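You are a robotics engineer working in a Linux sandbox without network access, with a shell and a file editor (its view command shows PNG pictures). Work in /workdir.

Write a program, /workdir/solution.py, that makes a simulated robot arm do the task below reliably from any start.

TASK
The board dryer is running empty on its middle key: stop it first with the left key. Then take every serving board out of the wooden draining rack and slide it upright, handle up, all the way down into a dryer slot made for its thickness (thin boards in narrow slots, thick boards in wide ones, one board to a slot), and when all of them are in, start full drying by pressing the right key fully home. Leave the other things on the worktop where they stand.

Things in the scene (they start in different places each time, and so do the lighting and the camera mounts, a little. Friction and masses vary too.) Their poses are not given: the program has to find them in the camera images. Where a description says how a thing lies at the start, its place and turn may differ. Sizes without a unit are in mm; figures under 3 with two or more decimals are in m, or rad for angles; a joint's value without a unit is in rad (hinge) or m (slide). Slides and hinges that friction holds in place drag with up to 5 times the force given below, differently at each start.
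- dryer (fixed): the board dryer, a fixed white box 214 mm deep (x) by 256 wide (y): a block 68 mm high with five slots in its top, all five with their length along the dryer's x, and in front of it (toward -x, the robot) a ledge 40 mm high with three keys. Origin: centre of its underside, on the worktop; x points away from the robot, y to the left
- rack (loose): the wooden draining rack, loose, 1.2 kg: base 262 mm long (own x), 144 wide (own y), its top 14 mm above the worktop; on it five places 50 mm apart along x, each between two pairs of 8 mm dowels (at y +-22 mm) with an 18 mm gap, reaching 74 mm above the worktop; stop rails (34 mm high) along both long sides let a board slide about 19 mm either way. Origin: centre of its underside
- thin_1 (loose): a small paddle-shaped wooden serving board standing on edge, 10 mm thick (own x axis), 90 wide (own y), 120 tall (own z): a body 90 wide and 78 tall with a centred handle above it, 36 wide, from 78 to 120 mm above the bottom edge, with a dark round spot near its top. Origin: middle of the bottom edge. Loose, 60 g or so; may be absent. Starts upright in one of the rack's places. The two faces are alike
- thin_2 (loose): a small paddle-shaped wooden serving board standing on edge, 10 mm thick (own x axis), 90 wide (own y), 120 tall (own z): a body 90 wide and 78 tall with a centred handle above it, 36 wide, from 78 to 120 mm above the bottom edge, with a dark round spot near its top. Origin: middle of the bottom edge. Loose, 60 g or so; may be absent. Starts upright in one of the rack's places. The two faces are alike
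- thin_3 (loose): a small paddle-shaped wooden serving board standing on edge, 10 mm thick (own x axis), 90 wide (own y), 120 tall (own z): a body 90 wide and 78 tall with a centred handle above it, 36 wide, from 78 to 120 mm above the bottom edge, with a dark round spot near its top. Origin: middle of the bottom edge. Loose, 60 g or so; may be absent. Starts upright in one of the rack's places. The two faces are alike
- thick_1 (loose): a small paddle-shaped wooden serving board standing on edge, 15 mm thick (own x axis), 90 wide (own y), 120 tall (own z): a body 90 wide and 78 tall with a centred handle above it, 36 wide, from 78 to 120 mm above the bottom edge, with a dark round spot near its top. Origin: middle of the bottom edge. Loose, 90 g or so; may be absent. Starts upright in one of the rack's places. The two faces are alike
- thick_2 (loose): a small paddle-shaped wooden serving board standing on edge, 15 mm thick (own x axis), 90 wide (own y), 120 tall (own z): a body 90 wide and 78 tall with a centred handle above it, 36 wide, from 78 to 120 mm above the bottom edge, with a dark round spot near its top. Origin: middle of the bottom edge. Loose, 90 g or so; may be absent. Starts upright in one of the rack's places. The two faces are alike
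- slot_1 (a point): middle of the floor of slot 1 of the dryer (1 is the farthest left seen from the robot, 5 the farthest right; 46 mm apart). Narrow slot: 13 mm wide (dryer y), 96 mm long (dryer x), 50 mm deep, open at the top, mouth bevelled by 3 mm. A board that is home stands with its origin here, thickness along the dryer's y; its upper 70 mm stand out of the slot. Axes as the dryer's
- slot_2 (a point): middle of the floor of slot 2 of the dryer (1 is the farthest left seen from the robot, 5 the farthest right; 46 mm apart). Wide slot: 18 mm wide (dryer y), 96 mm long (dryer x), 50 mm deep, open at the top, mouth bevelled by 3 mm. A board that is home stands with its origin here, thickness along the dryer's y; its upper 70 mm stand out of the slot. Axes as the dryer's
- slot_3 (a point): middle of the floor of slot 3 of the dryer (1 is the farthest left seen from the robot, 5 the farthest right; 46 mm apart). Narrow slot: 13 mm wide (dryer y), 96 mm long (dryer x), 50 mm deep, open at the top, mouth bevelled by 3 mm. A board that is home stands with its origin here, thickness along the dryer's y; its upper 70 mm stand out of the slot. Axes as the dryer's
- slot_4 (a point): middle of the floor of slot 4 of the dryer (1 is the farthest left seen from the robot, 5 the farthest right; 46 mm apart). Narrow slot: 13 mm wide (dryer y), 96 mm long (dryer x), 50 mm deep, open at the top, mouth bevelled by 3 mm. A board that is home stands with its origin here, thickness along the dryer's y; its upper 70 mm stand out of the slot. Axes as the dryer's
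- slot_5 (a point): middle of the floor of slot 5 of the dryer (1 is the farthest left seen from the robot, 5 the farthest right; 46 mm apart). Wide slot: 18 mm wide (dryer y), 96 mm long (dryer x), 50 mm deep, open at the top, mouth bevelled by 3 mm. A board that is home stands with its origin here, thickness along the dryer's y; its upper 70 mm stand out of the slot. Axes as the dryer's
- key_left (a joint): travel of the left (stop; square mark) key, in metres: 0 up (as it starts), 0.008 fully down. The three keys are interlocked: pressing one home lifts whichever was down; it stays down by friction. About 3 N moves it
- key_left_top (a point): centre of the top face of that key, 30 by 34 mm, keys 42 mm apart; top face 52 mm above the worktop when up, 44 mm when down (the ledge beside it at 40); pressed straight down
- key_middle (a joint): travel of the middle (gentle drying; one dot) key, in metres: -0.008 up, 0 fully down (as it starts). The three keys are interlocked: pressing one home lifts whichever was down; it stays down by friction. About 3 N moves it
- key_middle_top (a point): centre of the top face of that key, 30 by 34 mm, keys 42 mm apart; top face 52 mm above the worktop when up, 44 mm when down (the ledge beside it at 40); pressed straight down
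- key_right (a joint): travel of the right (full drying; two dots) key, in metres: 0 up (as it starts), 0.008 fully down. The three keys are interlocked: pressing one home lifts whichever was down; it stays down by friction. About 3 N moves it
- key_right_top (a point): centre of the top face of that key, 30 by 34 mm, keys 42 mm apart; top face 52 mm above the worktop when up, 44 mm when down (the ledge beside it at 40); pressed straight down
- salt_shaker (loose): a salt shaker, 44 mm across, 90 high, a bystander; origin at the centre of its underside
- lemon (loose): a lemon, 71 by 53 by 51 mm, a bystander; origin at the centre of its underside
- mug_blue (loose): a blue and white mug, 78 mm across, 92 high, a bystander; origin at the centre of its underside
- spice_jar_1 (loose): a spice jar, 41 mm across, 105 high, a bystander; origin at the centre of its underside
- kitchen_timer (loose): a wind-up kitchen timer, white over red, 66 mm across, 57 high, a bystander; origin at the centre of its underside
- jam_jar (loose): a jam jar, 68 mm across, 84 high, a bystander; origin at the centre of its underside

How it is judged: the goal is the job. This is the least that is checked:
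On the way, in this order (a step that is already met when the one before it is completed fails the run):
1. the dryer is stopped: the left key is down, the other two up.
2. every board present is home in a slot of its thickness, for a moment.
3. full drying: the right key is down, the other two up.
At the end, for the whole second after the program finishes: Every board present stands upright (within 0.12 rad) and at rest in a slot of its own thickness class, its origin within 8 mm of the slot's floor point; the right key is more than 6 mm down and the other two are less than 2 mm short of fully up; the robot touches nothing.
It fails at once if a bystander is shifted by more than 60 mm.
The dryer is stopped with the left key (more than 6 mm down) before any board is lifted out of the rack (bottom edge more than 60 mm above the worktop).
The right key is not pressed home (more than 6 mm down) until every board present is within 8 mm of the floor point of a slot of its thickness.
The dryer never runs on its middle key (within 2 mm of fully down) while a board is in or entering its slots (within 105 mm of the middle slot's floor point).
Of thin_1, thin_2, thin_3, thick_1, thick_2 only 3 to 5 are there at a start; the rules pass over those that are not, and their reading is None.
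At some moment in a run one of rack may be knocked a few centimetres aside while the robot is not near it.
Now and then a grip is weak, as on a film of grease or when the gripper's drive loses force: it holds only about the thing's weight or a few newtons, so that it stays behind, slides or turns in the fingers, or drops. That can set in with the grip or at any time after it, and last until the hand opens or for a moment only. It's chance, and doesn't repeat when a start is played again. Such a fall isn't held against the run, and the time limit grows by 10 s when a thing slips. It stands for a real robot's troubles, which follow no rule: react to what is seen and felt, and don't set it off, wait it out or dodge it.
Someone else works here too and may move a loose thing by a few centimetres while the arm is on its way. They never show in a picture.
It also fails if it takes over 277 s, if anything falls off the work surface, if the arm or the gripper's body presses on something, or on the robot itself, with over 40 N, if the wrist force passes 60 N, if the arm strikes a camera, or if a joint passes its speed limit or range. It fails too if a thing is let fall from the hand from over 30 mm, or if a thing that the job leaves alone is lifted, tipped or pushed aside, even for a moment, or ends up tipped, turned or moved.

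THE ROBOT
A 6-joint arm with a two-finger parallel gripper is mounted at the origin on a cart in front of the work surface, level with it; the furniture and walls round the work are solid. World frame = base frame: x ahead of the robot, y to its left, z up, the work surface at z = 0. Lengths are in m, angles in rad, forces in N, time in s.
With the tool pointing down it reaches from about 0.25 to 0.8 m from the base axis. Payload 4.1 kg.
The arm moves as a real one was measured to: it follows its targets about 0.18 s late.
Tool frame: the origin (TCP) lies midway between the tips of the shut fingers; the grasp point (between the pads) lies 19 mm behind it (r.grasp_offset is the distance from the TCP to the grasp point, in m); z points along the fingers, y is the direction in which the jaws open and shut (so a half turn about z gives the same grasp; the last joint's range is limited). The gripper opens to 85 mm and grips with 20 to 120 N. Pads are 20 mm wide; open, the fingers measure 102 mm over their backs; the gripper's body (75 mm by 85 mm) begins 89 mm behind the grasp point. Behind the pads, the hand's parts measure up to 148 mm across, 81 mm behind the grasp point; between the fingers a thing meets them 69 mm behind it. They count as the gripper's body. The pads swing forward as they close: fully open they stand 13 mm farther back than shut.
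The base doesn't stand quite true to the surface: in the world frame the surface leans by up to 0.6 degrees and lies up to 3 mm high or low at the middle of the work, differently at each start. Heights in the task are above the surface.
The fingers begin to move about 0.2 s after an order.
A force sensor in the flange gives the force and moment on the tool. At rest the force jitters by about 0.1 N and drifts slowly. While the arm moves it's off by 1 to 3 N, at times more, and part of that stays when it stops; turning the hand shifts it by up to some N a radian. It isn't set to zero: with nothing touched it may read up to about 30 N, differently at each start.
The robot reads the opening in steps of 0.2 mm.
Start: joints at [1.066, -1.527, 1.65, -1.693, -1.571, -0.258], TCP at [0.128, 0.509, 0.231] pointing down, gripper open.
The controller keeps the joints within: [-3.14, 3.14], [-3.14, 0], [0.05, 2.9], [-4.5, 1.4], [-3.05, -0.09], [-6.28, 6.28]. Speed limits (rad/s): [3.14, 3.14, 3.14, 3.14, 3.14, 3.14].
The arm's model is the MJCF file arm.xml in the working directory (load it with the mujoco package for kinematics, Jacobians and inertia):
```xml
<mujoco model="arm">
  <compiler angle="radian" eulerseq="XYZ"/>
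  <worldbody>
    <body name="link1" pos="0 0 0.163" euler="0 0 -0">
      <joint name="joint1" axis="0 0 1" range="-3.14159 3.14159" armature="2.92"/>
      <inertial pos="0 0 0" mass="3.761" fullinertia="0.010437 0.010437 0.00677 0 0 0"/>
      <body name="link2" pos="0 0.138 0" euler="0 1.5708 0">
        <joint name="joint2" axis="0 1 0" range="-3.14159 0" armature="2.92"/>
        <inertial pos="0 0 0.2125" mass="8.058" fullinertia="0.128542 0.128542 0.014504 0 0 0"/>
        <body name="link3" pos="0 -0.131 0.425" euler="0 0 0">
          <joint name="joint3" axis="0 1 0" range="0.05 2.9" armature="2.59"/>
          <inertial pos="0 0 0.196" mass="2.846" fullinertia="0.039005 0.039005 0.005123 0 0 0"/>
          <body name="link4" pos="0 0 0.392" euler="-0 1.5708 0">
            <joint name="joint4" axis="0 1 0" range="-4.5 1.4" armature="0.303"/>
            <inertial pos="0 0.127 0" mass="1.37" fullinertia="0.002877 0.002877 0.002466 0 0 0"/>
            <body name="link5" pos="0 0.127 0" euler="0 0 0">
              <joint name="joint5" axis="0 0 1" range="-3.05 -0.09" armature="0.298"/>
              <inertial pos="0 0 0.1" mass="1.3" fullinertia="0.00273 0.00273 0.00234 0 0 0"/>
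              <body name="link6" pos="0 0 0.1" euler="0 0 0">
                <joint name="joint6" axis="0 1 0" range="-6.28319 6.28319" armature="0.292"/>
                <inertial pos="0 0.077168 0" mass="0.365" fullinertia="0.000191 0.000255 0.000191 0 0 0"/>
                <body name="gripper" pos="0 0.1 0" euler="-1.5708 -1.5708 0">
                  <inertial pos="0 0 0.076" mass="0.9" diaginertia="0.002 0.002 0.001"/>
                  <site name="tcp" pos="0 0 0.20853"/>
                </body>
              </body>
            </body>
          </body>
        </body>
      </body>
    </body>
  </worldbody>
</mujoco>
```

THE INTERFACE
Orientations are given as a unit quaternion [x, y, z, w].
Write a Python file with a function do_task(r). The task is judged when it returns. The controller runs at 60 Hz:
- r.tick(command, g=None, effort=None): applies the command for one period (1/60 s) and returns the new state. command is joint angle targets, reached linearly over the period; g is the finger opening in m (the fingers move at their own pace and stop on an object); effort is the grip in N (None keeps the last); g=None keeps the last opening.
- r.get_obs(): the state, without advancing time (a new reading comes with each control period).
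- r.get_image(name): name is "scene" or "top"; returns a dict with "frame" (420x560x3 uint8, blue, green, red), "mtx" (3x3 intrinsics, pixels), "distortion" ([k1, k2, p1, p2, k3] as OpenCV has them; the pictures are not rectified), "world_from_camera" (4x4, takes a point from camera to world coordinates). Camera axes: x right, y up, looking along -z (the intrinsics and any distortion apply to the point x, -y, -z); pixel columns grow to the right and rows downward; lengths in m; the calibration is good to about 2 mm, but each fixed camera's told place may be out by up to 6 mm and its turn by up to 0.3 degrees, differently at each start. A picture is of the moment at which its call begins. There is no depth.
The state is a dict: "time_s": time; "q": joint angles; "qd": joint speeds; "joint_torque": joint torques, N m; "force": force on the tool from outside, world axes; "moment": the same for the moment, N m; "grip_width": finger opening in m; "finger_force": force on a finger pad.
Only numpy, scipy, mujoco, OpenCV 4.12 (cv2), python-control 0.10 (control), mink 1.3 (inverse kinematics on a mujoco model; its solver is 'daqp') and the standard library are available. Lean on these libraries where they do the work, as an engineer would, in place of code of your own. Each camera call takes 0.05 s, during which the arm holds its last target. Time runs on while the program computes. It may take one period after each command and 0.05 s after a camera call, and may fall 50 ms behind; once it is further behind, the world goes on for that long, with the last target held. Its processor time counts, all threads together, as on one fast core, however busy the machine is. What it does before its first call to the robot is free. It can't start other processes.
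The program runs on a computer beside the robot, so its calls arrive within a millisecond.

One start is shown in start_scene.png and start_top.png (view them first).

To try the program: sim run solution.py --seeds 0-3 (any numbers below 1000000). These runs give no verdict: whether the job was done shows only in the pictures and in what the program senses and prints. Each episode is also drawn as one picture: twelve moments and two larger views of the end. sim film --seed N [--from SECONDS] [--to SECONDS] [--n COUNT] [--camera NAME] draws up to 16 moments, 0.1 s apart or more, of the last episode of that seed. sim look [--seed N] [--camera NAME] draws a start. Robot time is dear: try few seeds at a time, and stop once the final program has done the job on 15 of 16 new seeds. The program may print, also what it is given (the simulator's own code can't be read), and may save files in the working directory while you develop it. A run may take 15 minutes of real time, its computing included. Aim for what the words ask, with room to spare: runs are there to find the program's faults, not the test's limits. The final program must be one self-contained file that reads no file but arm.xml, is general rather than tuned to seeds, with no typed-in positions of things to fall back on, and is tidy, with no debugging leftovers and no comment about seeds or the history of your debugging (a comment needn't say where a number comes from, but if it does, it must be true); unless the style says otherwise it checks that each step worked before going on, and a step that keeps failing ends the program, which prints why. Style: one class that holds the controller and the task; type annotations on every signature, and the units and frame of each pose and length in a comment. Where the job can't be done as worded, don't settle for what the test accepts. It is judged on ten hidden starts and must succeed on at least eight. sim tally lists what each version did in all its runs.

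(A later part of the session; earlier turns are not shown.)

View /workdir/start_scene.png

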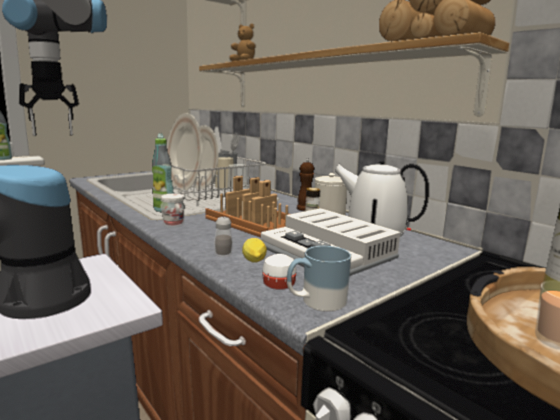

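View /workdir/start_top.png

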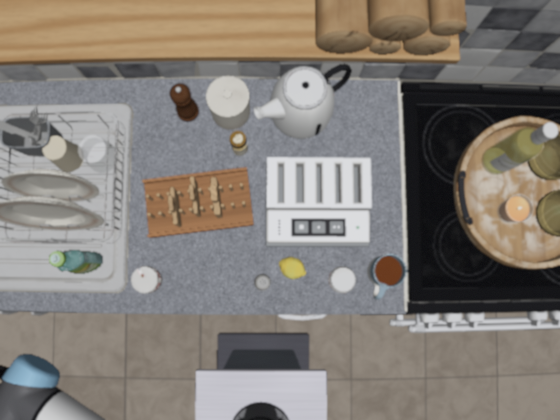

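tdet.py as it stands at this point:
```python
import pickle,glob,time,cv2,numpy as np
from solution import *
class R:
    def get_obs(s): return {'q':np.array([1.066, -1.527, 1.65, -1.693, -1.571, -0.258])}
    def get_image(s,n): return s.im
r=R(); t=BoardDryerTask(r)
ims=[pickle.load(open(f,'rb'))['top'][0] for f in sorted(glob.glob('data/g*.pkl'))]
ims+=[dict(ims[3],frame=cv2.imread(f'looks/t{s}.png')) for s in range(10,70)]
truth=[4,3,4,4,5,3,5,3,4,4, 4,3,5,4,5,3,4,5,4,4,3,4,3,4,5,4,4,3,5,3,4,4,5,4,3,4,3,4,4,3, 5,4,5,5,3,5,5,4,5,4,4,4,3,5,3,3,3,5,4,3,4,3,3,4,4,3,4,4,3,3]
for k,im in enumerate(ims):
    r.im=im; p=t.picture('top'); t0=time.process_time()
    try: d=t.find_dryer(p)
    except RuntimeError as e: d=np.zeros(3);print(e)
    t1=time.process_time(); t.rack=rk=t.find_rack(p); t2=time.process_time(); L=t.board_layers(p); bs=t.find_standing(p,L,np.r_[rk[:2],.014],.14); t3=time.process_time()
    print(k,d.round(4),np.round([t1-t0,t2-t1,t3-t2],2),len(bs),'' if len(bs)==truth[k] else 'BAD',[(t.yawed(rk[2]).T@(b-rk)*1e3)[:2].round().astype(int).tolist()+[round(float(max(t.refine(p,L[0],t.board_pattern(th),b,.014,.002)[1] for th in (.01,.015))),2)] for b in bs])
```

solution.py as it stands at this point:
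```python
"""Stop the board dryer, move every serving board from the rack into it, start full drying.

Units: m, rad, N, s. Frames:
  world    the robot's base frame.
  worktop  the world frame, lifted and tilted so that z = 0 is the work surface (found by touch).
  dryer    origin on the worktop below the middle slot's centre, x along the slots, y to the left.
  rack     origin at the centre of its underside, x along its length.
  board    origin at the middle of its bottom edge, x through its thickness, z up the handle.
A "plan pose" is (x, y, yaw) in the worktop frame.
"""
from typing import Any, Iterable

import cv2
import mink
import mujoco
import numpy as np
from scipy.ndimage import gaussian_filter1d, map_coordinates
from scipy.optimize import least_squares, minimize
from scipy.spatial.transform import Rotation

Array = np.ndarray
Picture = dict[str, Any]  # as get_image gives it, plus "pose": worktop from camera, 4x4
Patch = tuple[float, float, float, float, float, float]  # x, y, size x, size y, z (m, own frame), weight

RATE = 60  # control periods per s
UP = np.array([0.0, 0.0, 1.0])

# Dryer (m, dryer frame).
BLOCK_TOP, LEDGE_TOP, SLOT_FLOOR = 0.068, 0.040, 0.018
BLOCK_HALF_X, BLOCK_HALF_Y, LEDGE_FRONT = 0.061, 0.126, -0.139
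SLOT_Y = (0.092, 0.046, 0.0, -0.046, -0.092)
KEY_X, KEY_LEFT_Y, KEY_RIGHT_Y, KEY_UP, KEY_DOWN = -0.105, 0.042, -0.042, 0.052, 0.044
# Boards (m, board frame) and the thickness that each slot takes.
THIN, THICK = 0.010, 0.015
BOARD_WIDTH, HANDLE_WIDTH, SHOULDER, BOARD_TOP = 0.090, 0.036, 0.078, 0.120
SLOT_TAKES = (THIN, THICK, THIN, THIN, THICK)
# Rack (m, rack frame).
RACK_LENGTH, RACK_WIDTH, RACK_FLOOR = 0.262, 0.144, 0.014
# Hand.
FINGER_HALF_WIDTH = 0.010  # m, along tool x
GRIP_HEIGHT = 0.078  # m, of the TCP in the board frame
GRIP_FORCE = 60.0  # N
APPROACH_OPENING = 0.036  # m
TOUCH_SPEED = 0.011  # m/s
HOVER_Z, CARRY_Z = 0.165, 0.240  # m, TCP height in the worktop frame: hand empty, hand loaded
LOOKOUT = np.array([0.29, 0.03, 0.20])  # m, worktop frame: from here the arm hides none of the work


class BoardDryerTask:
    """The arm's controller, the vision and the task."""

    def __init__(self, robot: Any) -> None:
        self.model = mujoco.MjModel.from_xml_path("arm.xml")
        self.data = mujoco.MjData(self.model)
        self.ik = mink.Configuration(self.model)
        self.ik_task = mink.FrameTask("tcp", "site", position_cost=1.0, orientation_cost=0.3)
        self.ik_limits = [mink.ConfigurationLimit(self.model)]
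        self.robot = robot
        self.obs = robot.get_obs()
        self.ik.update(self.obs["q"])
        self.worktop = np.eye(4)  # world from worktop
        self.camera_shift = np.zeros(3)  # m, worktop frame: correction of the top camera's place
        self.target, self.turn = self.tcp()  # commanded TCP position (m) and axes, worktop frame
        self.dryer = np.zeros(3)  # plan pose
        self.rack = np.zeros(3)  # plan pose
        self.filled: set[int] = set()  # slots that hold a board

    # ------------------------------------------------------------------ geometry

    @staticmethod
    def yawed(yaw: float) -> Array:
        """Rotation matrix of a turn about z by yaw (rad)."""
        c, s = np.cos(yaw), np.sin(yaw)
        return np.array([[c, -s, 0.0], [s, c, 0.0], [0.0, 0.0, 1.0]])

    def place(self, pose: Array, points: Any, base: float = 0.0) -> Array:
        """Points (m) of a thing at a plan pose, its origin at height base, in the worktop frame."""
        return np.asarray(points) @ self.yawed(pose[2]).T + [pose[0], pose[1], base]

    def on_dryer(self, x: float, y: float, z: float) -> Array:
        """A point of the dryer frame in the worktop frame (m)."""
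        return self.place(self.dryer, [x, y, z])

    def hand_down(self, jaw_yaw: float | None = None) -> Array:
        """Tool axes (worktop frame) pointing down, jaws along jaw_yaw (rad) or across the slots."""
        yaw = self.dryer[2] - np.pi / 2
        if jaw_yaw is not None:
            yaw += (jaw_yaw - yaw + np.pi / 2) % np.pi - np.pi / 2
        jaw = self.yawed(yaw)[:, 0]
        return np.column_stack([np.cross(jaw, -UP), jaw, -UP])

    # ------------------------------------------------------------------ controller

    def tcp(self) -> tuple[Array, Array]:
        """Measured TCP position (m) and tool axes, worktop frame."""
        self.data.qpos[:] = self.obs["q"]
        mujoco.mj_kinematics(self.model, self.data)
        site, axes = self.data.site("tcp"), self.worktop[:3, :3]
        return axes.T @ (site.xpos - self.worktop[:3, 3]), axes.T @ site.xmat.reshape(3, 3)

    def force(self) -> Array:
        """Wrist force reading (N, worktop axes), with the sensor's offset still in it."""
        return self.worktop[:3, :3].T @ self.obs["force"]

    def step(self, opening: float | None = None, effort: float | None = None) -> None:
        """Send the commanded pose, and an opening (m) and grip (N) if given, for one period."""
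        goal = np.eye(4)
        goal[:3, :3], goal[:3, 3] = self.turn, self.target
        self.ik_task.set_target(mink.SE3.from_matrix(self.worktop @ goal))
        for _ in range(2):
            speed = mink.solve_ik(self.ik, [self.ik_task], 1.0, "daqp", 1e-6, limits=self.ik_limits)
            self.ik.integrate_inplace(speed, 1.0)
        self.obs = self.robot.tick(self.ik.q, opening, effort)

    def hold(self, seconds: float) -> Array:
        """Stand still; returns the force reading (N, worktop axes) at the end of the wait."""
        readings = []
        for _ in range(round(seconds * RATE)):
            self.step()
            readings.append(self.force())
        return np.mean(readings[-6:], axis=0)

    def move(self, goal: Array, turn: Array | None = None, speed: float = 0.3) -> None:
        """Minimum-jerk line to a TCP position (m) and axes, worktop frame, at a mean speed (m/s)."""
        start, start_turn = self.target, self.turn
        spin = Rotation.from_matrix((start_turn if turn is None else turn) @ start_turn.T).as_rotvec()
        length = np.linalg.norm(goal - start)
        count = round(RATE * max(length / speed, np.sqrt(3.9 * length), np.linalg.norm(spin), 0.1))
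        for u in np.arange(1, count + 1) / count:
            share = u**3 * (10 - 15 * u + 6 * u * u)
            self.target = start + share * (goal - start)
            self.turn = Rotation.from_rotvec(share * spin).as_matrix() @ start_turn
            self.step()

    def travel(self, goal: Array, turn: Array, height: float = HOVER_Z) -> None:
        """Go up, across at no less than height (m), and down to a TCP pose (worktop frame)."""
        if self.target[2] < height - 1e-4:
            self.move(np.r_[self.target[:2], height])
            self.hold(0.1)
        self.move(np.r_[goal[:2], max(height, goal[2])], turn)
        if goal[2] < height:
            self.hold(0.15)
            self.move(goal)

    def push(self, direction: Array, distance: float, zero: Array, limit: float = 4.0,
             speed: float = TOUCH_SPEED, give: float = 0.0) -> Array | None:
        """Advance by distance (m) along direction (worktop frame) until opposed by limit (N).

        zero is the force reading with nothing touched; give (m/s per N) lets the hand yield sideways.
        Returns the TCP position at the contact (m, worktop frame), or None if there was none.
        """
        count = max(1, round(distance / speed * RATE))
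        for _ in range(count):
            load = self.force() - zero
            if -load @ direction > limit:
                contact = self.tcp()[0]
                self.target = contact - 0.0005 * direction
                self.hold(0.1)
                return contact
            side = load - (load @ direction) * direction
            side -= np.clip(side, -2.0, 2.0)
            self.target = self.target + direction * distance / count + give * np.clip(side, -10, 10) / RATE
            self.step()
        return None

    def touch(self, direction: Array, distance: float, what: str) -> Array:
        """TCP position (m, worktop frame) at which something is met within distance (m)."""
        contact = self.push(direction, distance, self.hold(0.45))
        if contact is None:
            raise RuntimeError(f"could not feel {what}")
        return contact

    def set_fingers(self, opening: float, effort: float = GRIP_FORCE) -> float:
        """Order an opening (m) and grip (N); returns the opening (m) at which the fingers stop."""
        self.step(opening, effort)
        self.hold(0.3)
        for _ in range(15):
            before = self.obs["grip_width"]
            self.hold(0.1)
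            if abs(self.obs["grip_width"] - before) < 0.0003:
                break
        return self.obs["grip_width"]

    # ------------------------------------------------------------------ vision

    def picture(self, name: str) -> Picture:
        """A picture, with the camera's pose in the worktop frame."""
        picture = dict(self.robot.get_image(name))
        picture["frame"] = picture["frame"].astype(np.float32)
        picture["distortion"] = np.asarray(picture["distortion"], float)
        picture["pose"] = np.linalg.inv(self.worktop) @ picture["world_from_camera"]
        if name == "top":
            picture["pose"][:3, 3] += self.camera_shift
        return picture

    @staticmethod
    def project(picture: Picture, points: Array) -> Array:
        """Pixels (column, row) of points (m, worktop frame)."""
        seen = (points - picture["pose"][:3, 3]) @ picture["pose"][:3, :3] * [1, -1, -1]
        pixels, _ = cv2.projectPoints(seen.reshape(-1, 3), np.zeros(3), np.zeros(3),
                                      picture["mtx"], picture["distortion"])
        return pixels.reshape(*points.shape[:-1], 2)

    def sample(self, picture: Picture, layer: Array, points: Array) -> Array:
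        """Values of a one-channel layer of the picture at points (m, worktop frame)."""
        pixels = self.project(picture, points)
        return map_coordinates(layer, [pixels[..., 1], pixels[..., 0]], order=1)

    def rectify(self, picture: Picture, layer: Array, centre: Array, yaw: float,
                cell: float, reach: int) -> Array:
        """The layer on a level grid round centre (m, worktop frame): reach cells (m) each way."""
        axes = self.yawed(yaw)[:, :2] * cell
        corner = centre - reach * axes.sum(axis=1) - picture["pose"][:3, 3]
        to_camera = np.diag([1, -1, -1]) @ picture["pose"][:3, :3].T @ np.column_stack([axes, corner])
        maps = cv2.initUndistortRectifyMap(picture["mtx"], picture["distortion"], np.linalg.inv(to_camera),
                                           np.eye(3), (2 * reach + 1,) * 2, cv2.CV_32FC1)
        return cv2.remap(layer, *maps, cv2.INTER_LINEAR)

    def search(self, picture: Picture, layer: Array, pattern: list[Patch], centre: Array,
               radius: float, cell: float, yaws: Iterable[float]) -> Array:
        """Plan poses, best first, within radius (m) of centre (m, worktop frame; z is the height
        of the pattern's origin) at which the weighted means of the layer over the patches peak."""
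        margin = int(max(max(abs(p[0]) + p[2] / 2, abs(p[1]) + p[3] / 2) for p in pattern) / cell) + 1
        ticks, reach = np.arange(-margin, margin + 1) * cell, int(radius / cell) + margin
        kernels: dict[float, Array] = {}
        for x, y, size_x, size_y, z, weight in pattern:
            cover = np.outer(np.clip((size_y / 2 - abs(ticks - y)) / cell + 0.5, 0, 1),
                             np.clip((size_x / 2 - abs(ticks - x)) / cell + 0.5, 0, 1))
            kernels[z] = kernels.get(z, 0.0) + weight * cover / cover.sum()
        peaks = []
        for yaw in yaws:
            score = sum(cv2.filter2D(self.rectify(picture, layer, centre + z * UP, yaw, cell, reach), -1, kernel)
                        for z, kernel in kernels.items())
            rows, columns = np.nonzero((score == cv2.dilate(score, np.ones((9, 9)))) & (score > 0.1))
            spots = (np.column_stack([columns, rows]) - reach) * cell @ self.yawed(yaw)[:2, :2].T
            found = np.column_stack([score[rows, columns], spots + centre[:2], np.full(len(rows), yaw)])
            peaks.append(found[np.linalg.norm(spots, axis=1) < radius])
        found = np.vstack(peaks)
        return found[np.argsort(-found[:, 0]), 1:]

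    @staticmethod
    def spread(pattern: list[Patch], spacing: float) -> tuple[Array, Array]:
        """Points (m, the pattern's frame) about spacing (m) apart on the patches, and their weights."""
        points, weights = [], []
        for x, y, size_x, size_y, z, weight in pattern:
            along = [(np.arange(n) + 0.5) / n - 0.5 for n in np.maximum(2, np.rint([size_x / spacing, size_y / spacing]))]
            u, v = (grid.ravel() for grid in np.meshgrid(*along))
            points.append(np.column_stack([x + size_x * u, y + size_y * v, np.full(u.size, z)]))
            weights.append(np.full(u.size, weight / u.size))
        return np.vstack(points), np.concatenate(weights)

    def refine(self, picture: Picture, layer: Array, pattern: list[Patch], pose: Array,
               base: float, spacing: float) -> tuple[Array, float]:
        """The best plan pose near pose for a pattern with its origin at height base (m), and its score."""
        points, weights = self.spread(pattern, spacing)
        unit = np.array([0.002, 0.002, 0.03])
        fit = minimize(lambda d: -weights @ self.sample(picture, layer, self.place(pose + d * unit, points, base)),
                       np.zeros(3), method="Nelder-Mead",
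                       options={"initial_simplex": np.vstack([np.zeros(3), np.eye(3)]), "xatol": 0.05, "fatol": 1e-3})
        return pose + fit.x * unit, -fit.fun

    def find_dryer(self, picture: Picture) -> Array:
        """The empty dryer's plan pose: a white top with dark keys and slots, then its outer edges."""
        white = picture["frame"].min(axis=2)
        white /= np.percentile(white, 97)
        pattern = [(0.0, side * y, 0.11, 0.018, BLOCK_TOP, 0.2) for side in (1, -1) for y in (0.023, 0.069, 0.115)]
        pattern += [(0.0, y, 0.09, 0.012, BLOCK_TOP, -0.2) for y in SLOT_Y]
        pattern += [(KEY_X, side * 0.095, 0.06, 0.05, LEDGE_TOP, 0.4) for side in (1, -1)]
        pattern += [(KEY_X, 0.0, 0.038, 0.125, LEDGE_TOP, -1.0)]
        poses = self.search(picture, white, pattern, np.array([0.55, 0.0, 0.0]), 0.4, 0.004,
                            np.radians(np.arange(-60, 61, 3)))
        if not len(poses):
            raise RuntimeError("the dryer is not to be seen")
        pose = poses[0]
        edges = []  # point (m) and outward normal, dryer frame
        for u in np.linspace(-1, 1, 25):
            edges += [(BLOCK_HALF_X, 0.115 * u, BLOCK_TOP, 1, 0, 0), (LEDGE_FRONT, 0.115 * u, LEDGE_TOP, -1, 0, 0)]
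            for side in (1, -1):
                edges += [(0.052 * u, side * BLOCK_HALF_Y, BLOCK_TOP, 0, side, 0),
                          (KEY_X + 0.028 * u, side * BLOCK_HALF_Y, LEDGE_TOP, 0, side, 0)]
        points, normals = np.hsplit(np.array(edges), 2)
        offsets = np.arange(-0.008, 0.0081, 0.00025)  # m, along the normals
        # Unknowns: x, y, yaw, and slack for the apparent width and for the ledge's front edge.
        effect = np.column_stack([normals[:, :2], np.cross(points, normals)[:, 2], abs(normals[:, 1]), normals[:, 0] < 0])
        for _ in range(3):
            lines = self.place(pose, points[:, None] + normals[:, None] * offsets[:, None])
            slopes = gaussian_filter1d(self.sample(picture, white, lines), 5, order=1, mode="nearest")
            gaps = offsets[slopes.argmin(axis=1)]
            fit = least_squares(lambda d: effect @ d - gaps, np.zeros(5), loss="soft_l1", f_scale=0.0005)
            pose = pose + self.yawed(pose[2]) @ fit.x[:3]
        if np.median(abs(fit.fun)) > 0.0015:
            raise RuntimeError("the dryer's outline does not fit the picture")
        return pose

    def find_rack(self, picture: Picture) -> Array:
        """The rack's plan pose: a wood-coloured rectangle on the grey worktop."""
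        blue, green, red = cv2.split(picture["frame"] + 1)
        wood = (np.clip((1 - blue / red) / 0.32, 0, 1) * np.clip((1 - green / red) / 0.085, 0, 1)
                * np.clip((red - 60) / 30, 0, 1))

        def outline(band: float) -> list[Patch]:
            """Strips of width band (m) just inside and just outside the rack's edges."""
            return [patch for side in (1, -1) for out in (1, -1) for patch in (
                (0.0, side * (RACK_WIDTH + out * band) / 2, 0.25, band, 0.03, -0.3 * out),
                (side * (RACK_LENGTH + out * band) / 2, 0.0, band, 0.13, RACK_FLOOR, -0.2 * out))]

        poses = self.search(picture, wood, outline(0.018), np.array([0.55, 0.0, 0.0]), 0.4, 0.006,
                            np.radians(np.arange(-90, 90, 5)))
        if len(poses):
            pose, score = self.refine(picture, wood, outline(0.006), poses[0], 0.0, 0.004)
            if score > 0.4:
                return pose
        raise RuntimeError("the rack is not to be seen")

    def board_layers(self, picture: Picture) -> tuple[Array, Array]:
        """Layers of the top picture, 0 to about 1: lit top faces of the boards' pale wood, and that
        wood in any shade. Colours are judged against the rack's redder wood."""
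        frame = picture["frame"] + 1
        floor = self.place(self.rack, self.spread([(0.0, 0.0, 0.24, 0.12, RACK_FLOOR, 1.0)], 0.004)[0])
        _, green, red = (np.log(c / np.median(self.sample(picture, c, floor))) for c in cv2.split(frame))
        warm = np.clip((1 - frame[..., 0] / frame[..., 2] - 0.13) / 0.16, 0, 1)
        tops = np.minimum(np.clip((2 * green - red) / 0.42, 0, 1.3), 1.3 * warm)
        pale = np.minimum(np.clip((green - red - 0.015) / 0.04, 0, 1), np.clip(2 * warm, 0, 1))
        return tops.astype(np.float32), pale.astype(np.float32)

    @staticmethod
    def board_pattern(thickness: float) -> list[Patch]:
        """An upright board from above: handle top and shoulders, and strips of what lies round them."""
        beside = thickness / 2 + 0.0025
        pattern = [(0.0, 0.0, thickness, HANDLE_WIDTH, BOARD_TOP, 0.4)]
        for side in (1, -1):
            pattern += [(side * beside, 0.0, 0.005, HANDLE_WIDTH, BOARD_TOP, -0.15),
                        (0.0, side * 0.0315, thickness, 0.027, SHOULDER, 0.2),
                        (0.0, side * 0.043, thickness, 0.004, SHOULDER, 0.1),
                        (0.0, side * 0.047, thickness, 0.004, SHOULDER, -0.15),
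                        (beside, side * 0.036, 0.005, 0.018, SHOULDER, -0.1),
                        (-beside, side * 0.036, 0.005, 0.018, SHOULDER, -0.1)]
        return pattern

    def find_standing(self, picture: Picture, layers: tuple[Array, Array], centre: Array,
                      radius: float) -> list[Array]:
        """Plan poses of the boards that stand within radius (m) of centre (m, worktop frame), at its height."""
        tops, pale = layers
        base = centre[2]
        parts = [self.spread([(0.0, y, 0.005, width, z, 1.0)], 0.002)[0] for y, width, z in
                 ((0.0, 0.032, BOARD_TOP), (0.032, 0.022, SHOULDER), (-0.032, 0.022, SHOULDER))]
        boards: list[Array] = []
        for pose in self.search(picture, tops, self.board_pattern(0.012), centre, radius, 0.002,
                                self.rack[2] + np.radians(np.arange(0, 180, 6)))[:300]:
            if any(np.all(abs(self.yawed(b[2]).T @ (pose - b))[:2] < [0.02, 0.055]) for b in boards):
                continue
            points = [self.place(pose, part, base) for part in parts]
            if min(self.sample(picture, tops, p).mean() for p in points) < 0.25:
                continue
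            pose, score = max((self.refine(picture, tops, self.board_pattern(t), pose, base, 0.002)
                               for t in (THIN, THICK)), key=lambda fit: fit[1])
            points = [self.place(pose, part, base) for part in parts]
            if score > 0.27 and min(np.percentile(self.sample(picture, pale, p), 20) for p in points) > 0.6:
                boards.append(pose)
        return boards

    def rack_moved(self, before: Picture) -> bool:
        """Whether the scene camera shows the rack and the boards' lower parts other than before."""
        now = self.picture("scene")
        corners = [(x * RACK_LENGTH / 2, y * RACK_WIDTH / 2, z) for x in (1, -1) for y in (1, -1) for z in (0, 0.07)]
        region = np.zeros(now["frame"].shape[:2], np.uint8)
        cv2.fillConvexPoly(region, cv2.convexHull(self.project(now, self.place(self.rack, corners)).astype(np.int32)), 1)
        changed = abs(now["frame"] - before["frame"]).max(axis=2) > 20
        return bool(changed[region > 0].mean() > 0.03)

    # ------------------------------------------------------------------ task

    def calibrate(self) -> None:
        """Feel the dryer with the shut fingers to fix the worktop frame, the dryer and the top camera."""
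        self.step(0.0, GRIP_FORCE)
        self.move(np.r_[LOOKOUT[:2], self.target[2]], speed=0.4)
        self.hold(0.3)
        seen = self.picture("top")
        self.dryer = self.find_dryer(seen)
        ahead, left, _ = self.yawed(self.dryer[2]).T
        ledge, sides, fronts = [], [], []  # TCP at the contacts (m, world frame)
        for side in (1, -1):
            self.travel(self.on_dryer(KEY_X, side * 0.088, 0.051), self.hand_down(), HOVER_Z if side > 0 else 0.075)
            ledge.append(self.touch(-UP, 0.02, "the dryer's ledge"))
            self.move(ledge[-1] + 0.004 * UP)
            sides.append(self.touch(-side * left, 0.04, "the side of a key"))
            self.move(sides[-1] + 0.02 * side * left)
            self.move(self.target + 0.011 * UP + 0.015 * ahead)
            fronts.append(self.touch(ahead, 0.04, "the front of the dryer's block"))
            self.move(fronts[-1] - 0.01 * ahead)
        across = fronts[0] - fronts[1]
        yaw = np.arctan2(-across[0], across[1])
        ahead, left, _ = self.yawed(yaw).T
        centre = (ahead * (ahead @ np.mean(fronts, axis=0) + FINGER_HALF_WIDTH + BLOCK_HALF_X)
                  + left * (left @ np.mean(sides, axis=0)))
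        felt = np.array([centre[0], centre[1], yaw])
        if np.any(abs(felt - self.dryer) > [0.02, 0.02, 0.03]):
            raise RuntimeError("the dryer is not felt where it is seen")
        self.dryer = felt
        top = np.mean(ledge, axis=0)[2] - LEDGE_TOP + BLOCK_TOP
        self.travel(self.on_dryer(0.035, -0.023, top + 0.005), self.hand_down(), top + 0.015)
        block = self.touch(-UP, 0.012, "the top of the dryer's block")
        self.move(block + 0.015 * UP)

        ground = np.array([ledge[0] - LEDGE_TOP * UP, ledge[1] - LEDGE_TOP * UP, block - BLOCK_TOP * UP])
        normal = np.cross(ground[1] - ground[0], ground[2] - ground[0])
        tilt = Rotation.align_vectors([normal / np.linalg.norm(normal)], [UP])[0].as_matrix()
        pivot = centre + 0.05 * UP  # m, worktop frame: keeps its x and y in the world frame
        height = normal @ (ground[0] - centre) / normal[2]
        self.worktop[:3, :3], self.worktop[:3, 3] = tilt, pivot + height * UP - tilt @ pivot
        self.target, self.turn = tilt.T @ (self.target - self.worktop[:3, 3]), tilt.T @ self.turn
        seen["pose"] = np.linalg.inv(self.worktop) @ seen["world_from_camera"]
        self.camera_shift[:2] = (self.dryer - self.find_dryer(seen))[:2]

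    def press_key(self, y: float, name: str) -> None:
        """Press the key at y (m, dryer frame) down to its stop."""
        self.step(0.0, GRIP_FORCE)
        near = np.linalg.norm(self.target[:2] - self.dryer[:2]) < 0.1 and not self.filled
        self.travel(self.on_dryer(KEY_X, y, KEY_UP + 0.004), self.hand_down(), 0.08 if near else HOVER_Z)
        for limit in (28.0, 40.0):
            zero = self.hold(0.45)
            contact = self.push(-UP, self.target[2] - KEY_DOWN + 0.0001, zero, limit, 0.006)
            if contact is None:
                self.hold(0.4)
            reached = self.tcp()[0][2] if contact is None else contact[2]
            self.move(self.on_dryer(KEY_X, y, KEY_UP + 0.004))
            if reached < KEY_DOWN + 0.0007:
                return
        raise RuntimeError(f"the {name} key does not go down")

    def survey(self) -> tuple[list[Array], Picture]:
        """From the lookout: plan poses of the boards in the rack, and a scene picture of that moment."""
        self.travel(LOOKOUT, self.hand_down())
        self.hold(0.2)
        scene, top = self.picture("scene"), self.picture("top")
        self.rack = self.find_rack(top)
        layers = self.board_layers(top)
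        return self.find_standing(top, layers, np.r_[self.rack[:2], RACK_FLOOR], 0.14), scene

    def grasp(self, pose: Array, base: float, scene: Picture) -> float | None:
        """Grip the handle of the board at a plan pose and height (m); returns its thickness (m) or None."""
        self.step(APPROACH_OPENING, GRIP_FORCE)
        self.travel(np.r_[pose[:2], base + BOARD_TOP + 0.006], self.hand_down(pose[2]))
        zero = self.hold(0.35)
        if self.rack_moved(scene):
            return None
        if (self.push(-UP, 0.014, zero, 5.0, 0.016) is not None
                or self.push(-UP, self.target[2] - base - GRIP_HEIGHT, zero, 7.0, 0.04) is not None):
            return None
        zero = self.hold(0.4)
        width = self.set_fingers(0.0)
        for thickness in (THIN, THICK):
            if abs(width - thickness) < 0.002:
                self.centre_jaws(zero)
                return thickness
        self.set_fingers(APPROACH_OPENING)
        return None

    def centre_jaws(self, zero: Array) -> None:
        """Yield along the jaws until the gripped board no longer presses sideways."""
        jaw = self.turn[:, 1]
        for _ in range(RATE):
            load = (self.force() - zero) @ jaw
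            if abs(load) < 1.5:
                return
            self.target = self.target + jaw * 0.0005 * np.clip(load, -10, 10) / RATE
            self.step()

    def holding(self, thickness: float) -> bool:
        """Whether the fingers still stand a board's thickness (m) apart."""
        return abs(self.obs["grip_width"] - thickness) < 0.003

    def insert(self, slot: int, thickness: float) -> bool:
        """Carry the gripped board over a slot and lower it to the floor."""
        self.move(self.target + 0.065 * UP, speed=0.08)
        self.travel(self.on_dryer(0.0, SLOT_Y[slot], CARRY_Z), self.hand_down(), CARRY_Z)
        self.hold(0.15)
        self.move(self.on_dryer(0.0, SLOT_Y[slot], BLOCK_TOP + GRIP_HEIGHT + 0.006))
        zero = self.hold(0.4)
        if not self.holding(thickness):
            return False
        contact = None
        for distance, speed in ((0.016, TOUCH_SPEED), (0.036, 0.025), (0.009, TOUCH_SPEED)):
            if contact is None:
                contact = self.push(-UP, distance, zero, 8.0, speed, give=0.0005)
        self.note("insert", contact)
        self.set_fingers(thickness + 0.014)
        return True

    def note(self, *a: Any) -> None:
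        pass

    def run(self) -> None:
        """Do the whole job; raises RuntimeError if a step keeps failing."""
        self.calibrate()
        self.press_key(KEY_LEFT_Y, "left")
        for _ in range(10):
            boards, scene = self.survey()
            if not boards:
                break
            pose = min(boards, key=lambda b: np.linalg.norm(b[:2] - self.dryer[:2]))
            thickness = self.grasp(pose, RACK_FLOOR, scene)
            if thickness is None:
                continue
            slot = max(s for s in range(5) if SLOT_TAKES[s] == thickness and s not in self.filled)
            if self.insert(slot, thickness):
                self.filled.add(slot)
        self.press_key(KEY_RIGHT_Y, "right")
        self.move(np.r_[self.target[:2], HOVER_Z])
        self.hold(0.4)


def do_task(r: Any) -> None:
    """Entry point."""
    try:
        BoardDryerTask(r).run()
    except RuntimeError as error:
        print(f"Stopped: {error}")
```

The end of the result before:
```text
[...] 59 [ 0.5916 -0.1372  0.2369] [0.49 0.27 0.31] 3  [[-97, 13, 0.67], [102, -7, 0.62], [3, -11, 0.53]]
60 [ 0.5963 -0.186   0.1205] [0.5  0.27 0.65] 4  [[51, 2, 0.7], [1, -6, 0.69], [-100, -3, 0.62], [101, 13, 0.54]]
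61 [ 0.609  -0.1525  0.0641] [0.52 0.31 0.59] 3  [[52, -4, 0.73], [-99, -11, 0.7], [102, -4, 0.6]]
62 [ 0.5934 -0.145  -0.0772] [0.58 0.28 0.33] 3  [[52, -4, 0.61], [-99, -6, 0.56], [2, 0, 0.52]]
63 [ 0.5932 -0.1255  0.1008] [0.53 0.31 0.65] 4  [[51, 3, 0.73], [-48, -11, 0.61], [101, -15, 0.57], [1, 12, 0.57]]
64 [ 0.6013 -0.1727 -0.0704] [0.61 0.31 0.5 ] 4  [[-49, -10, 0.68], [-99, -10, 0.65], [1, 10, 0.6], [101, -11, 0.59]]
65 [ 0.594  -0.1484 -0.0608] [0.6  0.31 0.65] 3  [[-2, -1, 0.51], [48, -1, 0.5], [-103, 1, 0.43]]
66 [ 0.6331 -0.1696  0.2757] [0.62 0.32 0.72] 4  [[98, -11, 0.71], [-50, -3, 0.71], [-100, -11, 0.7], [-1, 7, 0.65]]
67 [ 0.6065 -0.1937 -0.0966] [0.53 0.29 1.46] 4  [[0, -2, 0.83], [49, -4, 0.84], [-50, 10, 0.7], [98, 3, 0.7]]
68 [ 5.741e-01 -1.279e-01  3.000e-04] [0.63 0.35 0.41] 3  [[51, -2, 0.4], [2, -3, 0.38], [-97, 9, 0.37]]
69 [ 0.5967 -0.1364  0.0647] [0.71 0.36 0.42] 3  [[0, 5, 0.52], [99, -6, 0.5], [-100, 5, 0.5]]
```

```bash
cd /workdir; python - <<'E'
s=open('solution.py').read()
s=s.replace('''        poses = self.search(picture, white, pattern, np.array([0.55, 0.0, 0.0]), 0.4, 0.004,
                            np.radians(np.arange(-60, 61, 3)))''','''        poses = self.search(picture, np.clip(white, 0.65, 1.0) * 2 - 1.3, pattern, np.array([0.55, 0.0, 0.0]),
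                            0.4, 0.004, np.radians(np.arange(-60, 61, 3)))''')
s=s.replace('''            if any(np.all(abs(self.yawed(b[2]).T @ (pose - b))[:2] < [0.02, 0.055]) for b in boards):
                continue
''','''            footing = self.place(pose, np.outer(np.linspace(-0.04, 0.04, 17), [0, 1, 0]))
            if any((abs((footing - self.place(b, [0, 0, 0])) @ self.yawed(b[2])) < [0.009, 0.045, 1]).all(axis=1).any()
                   for b in boards):
                continue
''')
s=s.replace('''            if score > 0.27 and min(np.percentile(self.sample(picture, pale, p), 20) for p in points) > 0.6:
                boards.append(pose)''','''            weakest = [min(np.percentile(self.sample(picture, layer, p), 20) for p in points) for layer in layers]
            self.note("cand", score, weakest)
            if score > 0.22 and weakest[0] > 0.2 and weakest[1] > 0.6:
                boards.append(pose)''')
open('solution.py','w').write(s)
E
sed -i 's/^for k,im in enumerate(ims):/N=[];t.note=lambda *a:N.append([a[1],*a[2]])\nfor k,im in enumerate(ims):/' tdet.py
cat >> tdet.py <<'E'
N=np.array(N); ok=(N[:,0]>.22)&(N[:,1]>.2)&(N[:,2]>.6); print(np.sort(N[ok],0)[:8].round(2)); print(N[~ok][np.argsort(-N[~ok,1])][:12].round(2))
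E
python tdet.py | grep -v '^[0-9]* \[ 0.[56].* -0.[12].*[0-9]  \[\['
cat > hooks.py <<'E'

import pickle as _pk, time as _tm, traceback as _tb
class Dev(BoardDryerTask):
    log=None
    def step(s,*a,**k):
        super().step(*a,**k); o=s.obs
        if s.log is None: s.log=[]; s.ims=[]
        s.log.append(np.r_[o['time_s'],s.target,s.tcp()[0],o['force'],o['moment'],o['grip_width'],o['finger_force']])
    def picture(s,n):
        p=super().picture(n); s.ims.append((s.obs['time_s'],n,dict(p,frame=p['frame'].astype(np.uint8)),s.tcp(),s.obs['grip_width'])); return p
    def note(s,*a):
        if a[0]!='cand': print(f"{s.obs['time_s']:.1f}",*[fmt(x) for x in a])
def fmt(x):
    if isinstance(x,np.ndarray): return str((x*1e3).round(1).tolist()) if x.size<8 else 'A'
    if isinstance(x,(list,tuple)): return '('+' '.join(fmt(y) for y in x)+')'
    if isinstance(x,dict): return 'D'
    if isinstance(x,float): return f'{x:.4f}'
    return str(x)
def wrap(n):
    f=getattr(BoardDryerTask,n)
    def g(s,*a,**k):
        r=f(s,*a,**k)
        if n in TRUE_ONLY and not r: return r
        print(f"{s.obs['time_s']:.1f} {n}",fmt(a),'->',fmt(r)); return r
    setattr(Dev,n,g)
TRUE_ONLY=('rack_moved',)
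for n in 'survey grasp insert press_key rack_moved fetch stow rescue lay_pose board_in_hand press_home'.split():
    if hasattr(BoardDryerTask,n): wrap(n)
def do_task(r):
    t=Dev(r)
    try: t.run()
    except RuntimeError as e: print('Stopped:',e)
    except Exception: print(_tb.format_exc())
    tag=f'{t.dryer[0]*1e4:.0f}_{-t.dryer[1]*1e4:.0f}'
    print('tag',tag,'dryer',fmt(t.dryer),'shift',fmt(t.camera_shift),'tilt',fmt(t.worktop[:3,2]),fmt(t.worktop[:3,3]),t.filled)
    _pk.dump(dict(log=np.array(t.log),ims=t.ims,dryer=t.dryer,worktop=t.worktop,shift=t.camera_shift),open(f'data/r{tag}.pkl','wb'))
E
cat > snap.py <<'E'
_mv=Dev.move
def mv(s,*a,**k):
    _mv(s,*a,**k)
    if .007<s.obs['grip_width']<.018 and s.target[2]>.14: s.picture('scene')
Dev.move=mv
E
cat solution.py hooks.py snap.py > dev.py; sim run dev.py --seeds 0-3
```

```text
68 [ 5.741e-01 -1.279e-01  3.000e-04] [0.51 0.25 0.29] 3  [[51, -2, 0.4], [2, -3, 0.38], [-97, 9, 0.37]]
[[0.33 0.48 0.99]
 [0.35 0.49 0.99]
 [0.35 0.5  1.  ]
 [0.35 0.5  1.  ]
 [0.36 0.52 1.  ]
 [0.36 0.52 1.  ]
 [0.37 0.53 1.  ]
 [0.37 0.54 1.  ]]
[[0.23 0.   0.  ]
 [0.2  0.   0.  ]
 [0.22 0.   0.  ]
 [0.26 0.   0.  ]
 [0.2  0.   0.  ]]
seed 0: stopped at 106.75 s: the force at the wrist passed 60 N (106.75 s, 2.96 s of it while the program computed)
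  peaks (forces smoothed over 0.04 s; joint_speed as a share of its limit): {'wrist_N': 70.81, 'joint_speed': 0.77}; upsets: ['rack knocked at 51.3 s']
  printed:
    27.6 press_key (0.0420 left) -> None
    29.6 survey () -> (([554.2, 196.5, -1243.5] [560.7, 69.7, 200.4] [563.1, 252.2, -1242.3]) D)
    35.3 grasp ([560.7, 69.7, 200.4] 0.0140 D) -> None
    37.3 survey () -> (([554.2, 196.5, -1244.0] [561.0, 69.6, 207.2] [563.1, 252.2, -1243.0]) D)
    42.9 grasp ([561.0, 69.6, 207.2] 0.0140 D) -> None
    45.0 survey () -> (([554.2, 196.5, -1243.6] [561.8, 69.9, 206.4] [563.1, 252.2, -1242.1]) D)
    50.6 grasp ([561.8, 69.9, 206.4] 0.0140 D) -> None
    52.6 survey () -> (([566.2, 158.8, -1246.4] [572.5, 40.1, 202.6] [577.7, 208.3, -1261.2]) D)
    58.3 grasp ([572.5, 40.1, 202.6] 0.0140 D) -> None
    60.3 survey () -> (([566.6, 157.9, -1248.4] [575.8, 213.8, -1244.1] [572.7, 39.9, 200.6]) D)
    66.0 grasp ([572.7, 39.9, 200.6] 0.0140 D) -> None
    68.0 survey () -> (([566.6, 157.9, -1247.8] [575.7, 214.2, -1251.2] [573.4, 40.1, 198.3]) D)
    73.6 grasp ([573.4, 40.1, 198.3] 0.0140 D) -> None
    75.7 survey () -> (([566.6, 157.9, -1248.5] [575.6, 214.0, -1246.8] [574.5, 39.9, 192.5]) D)
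    81.3 grasp ([574.5, 39.9, 192.5] 0.0140 D) -> None
    83.4 survey () -> (([566.6, 157.9, -1249.2] [575.9, 213.7, -1246.6] [575.4, 40.0, 189.9]) D)
    89.0 grasp ([575.4, 40.0, 189.9] 0.0140 D) -> None
    91.1 survey () -> (([566.6, 157.9, -1247.8] [575.9, 213.7, -1248.9] [575.8, 39.9, 191.7]) D)
    96.7 grasp ([575.8, 39.9, 191.7] 0.0140 D) -> None
    98.8 survey () -> (([566.6, 157.9, -1247.9] [575.9, 213.7, -1247.8] [576.4, 39.8, 191.0]) D)
    104.3 grasp ([576.4, 39.8, 191.0] 0.0140 D) -> None
seed 1: stopped at 104.96 s: the force at the wrist passed 60 N (104.96 s, 3.56 s of it while the program computed)
  peaks (forces smoothed over 0.04 s; joint_speed as a share of its limit): {'wrist_N': 62.68, 'joint_speed': 0.69}; upsets: ['rack knocked at 39.3 s']
  printed:
    29.3 press_key (0.0420 left) -> None
    31.2 survey () -> (([516.2, 202.6, -223.9] [469.8, 224.0, -229.4] [416.4, 215.3, -225.0] [615.1, 188.4, -229.7]) D)
    36.8 grasp ([615.1, 188.4, -229.7] 0.0140 D) -> None
    38.9 survey () -> (([516.2, 202.6, -224.0] [469.8, 223.9, -227.6] [416.4, 215.3, -223.7] [615.2, 188.3, -230.8]) D)
    41.4 rack_moved (D) -> True
    41.4 grasp ([615.2, 188.3, -230.8] 0.0140 D) -> None
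    43.3 survey () -> (([499.2, 180.7, -229.8] [453.1, 203.4, -224.0] [397.7, 193.8, -229.0] [598.5, 167.2, -230.7]) D)
    48.9 grasp ([598.5, 167.2, -230.7] 0.0140 D) -> None
    50.9 survey () -> (([499.2, 180.6, -229.7] [453.1, 203.4, -224.7] [398.4, 193.5, -234.9] [598.6, 167.2, -228.5]) D)
    56.5 grasp ([598.6, 167.2, -228.5] 0.0140 D) -> None
    58.5 survey () -> (([499.2, 180.7, -228.7] [453.1, 203.5, -224.4] [399.2, 193.3, -229.8] [598.7, 167.0, -229.1]) D)
    64.1 grasp ([598.7, 167.0, -229.1] 0.0140 D) -> None
    66.2 survey () -> (([499.2, 180.8, -227.2] [453.1, 203.5, -225.4] [399.2, 193.3, -230.2] [598.8, 166.9, -225.9]) D)
    71.8 grasp ([598.8, 166.9, -225.9] 0.0140 D) -> None
    73.9 survey () -> (([499.2, 180.7, -230.2] [453.1, 203.4, -224.0] [399.2, 193.4, -230.0] [598.9, 166.8, -225.3]) D)
    79.6 grasp ([598.9, 166.8, -225.3] 0.0140 D) -> None
    81.6 survey () -> (([499.2, 180.7, -230.9] [453.1, 203.5, -223.2] [399.3, 193.3, -230.6] [599.0, 166.9, -222.3]) D)
    87.2 grasp ([599.0, 166.9, -222.3] 0.0140 D) -> None
    89.3 survey () -> (([499.2, 180.7, -228.1] [453.1, 203.4, -225.5] [399.3, 193.4, -229.8] [599.1, 166.7, -219.8]) D)
    95.0 grasp ([599.1, 166.7, -219.8] 0.0140 D) -> None
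    97.0 survey () -> (([499.2, 180.8, -230.3] [453.1, 203.4, -224.5] [399.3, 193.3, -230.5] [599.3, 166.7, -212.8]) D)
    102.7 grasp ([599.3, 166.7, -212.8] 0.0140 D) -> None
seed 2: stopped at 109.98 s: the force at the wrist passed 60 N (109.98 s, 3.14 s of it while the program computed)
  peaks (forces smoothed over 0.04 s; joint_speed as a share of its limit): {'wrist_N': 65.69, 'joint_speed': 0.82}; upsets: ['rack knocked at 46.6 s']
  printed:
    27.8 press_key (0.0420 left) -> None
    29.7 survey () -> (([579.8, 178.3, 62.2] [479.0, 176.7, 68.9] [629.3, 182.0, 59.5] [429.5, 163.3, 71.8]) D)
    35.7 grasp ([579.8, 178.3, 62.2] 0.0140 D) -> None
    38.1 survey () -> (([579.3, 178.5, 68.7] [479.0, 176.7, 68.6] [429.5, 163.2, 71.8] [629.3, 181.9, 60.6]) D)
    44.0 grasp ([579.3, 178.5, 68.7] 0.0140 D) -> None
    46.3 survey () -> (([578.8, 178.5, 76.6] [479.0, 176.7, 67.7] [429.5, 163.3, 72.0] [629.2, 181.9, 59.5]) D)
    49.1 rack_moved (D) -> True
    49.1 grasp ([578.8, 178.5, 76.6] 0.0140 D) -> None
    51.3 survey () -> (([604.3, 161.4, 63.2] [652.0, 164.3, 64.4] [501.2, 159.7, 65.4] [455.0, 145.6, 69.8]) D)
    57.2 grasp ([604.3, 161.4, 63.2] 0.0140 D) -> None
    59.6 survey () -> (([604.4, 161.2, 62.4] [504.1, 159.9, 66.7] [654.9, 164.4, 64.1] [453.5, 145.3, 63.1]) D)
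    65.5 grasp ([604.4, 161.2, 62.4] 0.0140 D) -> None
    67.9 survey () -> (([604.4, 161.2, 59.4] [503.9, 159.8, 68.1] [653.9, 164.4, 64.6] [454.0, 145.2, 71.3]) D)
    73.8 grasp ([604.4, 161.2, 59.4] 0.0140 D) -> None
    76.2 survey () -> (([604.3, 161.1, 61.3] [503.7, 159.8, 64.0] [654.0, 164.4, 62.7] [454.3, 145.6, 72.2]) D)
    82.2 grasp ([604.3, 161.1, 61.3] 0.0140 D) -> None
    84.5 survey () -> (([604.4, 161.1, 60.0] [654.0, 164.5, 62.9] [503.7, 159.8, 64.8] [454.3, 145.6, 73.3]) D)
    90.5 grasp ([604.4, 161.1, 60.0] 0.0140 D) -> None
    92.9 survey () -> (([604.4, 161.0, 61.5] [654.0, 164.4, 62.9] [503.7, 159.8, 64.8] [454.3, 145.5, 70.9]) D)
    98.8 grasp ([604.4, 161.0, 61.5] 0.0140 D) -> None
    101.2 survey () -> (([604.3, 160.9, 63.2] [503.7, 159.8, 65.6] [654.0, 164.4, 62.8] [454.3, 145.4, 74.5]) D)
    107.1 grasp ([604.3, 160.9, 63.2] 0.0140 D) -> None
seed 3: stopped at 94.60 s: the force at the wrist passed 60 N (94.6 s, 3.04 s of it while the program computed)
  peaks (forces smoothed over 0.04 s; joint_speed as a share of its limit): {'wrist_N': 74.85, 'joint_speed': 0.69}; upsets: ['rack knocked at 38.5 s']
  printed:
    29.0 press_key (0.0420 left) -> None
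    30.9 survey () -> (([422.2, 78.9, 921.1] [461.6, 111.6, 922.4] [485.2, 156.8, 924.2] [534.7, 245.3, 4007.9]) D)
    36.1 grasp ([422.2, 78.9, 921.1] 0.0140 D) -> None
    37.7 survey () -> (([422.4, 79.0, 925.4] [461.6, 111.6, 921.7] [485.3, 156.7, 927.0] [534.6, 245.3, 4006.5]) D)
    39.6 rack_moved (D) -> True
    39.6 grasp ([422.4, 79.0, 925.4] 0.0140 D) -> None
    41.0 survey () -> (([433.5, 110.4, 924.5] [393.7, 76.3, 927.1] [458.5, 157.9, 926.2] [504.0, 240.9, 915.8]) D)
    46.0 grasp ([393.7, 76.3, 927.1] 0.0140 D) -> None
    47.6 survey () -> (([393.9, 76.3, 928.5] [433.0, 109.6, 926.8] [456.1, 155.0, 927.8] [506.2, 244.2, 924.9]) D)
    52.6 grasp ([393.9, 76.3, 928.5] 0.0140 D) -> None
    54.1 survey () -> (([394.0, 76.5, 932.3] [433.0, 109.5, 926.7] [455.9, 154.4, 930.3] [505.6, 243.1, 922.7]) D)
    59.2 grasp ([394.0, 76.5, 932.3] 0.0140 D) -> None
    60.7 survey () -> (([394.1, 76.6, 933.6] [433.0, 109.6, 925.7] [456.5, 155.4, 930.6] [505.9, 243.4, 923.9]) D)
    65.8 grasp ([394.1, 76.6, 933.6] 0.0140 D) -> None
    67.3 survey () -> (([394.3, 76.8, 938.9] [433.0, 109.6, 925.9] [456.2, 155.0, 928.9] [505.9, 243.4, 923.6]) D)
    72.4 grasp ([394.3, 76.8, 938.9] 0.0140 D) -> None
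    73.9 survey () -> (([394.4, 77.0, 941.3] [433.0, 109.5, 925.8] [456.2, 155.1, 928.3] [505.9, 243.4, 922.6]) D)
    79.0 grasp ([394.4, 77.0, 941.3] 0.0140 D) -> None
    80.5 survey () -> (([394.4, 77.1, 940.3] [433.0, 109.6, 926.0] [456.2, 155.0, 928.3] [506.0, 243.3, 921.4]) D)
    85.6 grasp ([394.4, 77.1, 940.3] 0.0140 D) -> None
    87.1 survey () -> (([394.5, 77.1, 940.4] [433.0, 109.5, 927.2] [456.2, 155.1, 928.3] [506.1, 243.3, 921.7]) D)
    92.2 grasp ([394.5, 77.1, 940.4] 0.0140 D) -> None
seed 0 drawn, picture: /workdir/pics/film_15_0.png
seed 1 drawn, picture: /workdir/pics/film_15_1.png
seed 2 drawn, picture: /workdir/pics/film_15_2.png
seed 3 drawn, picture: /workdir/pics/film_15_3.png
4 run
```

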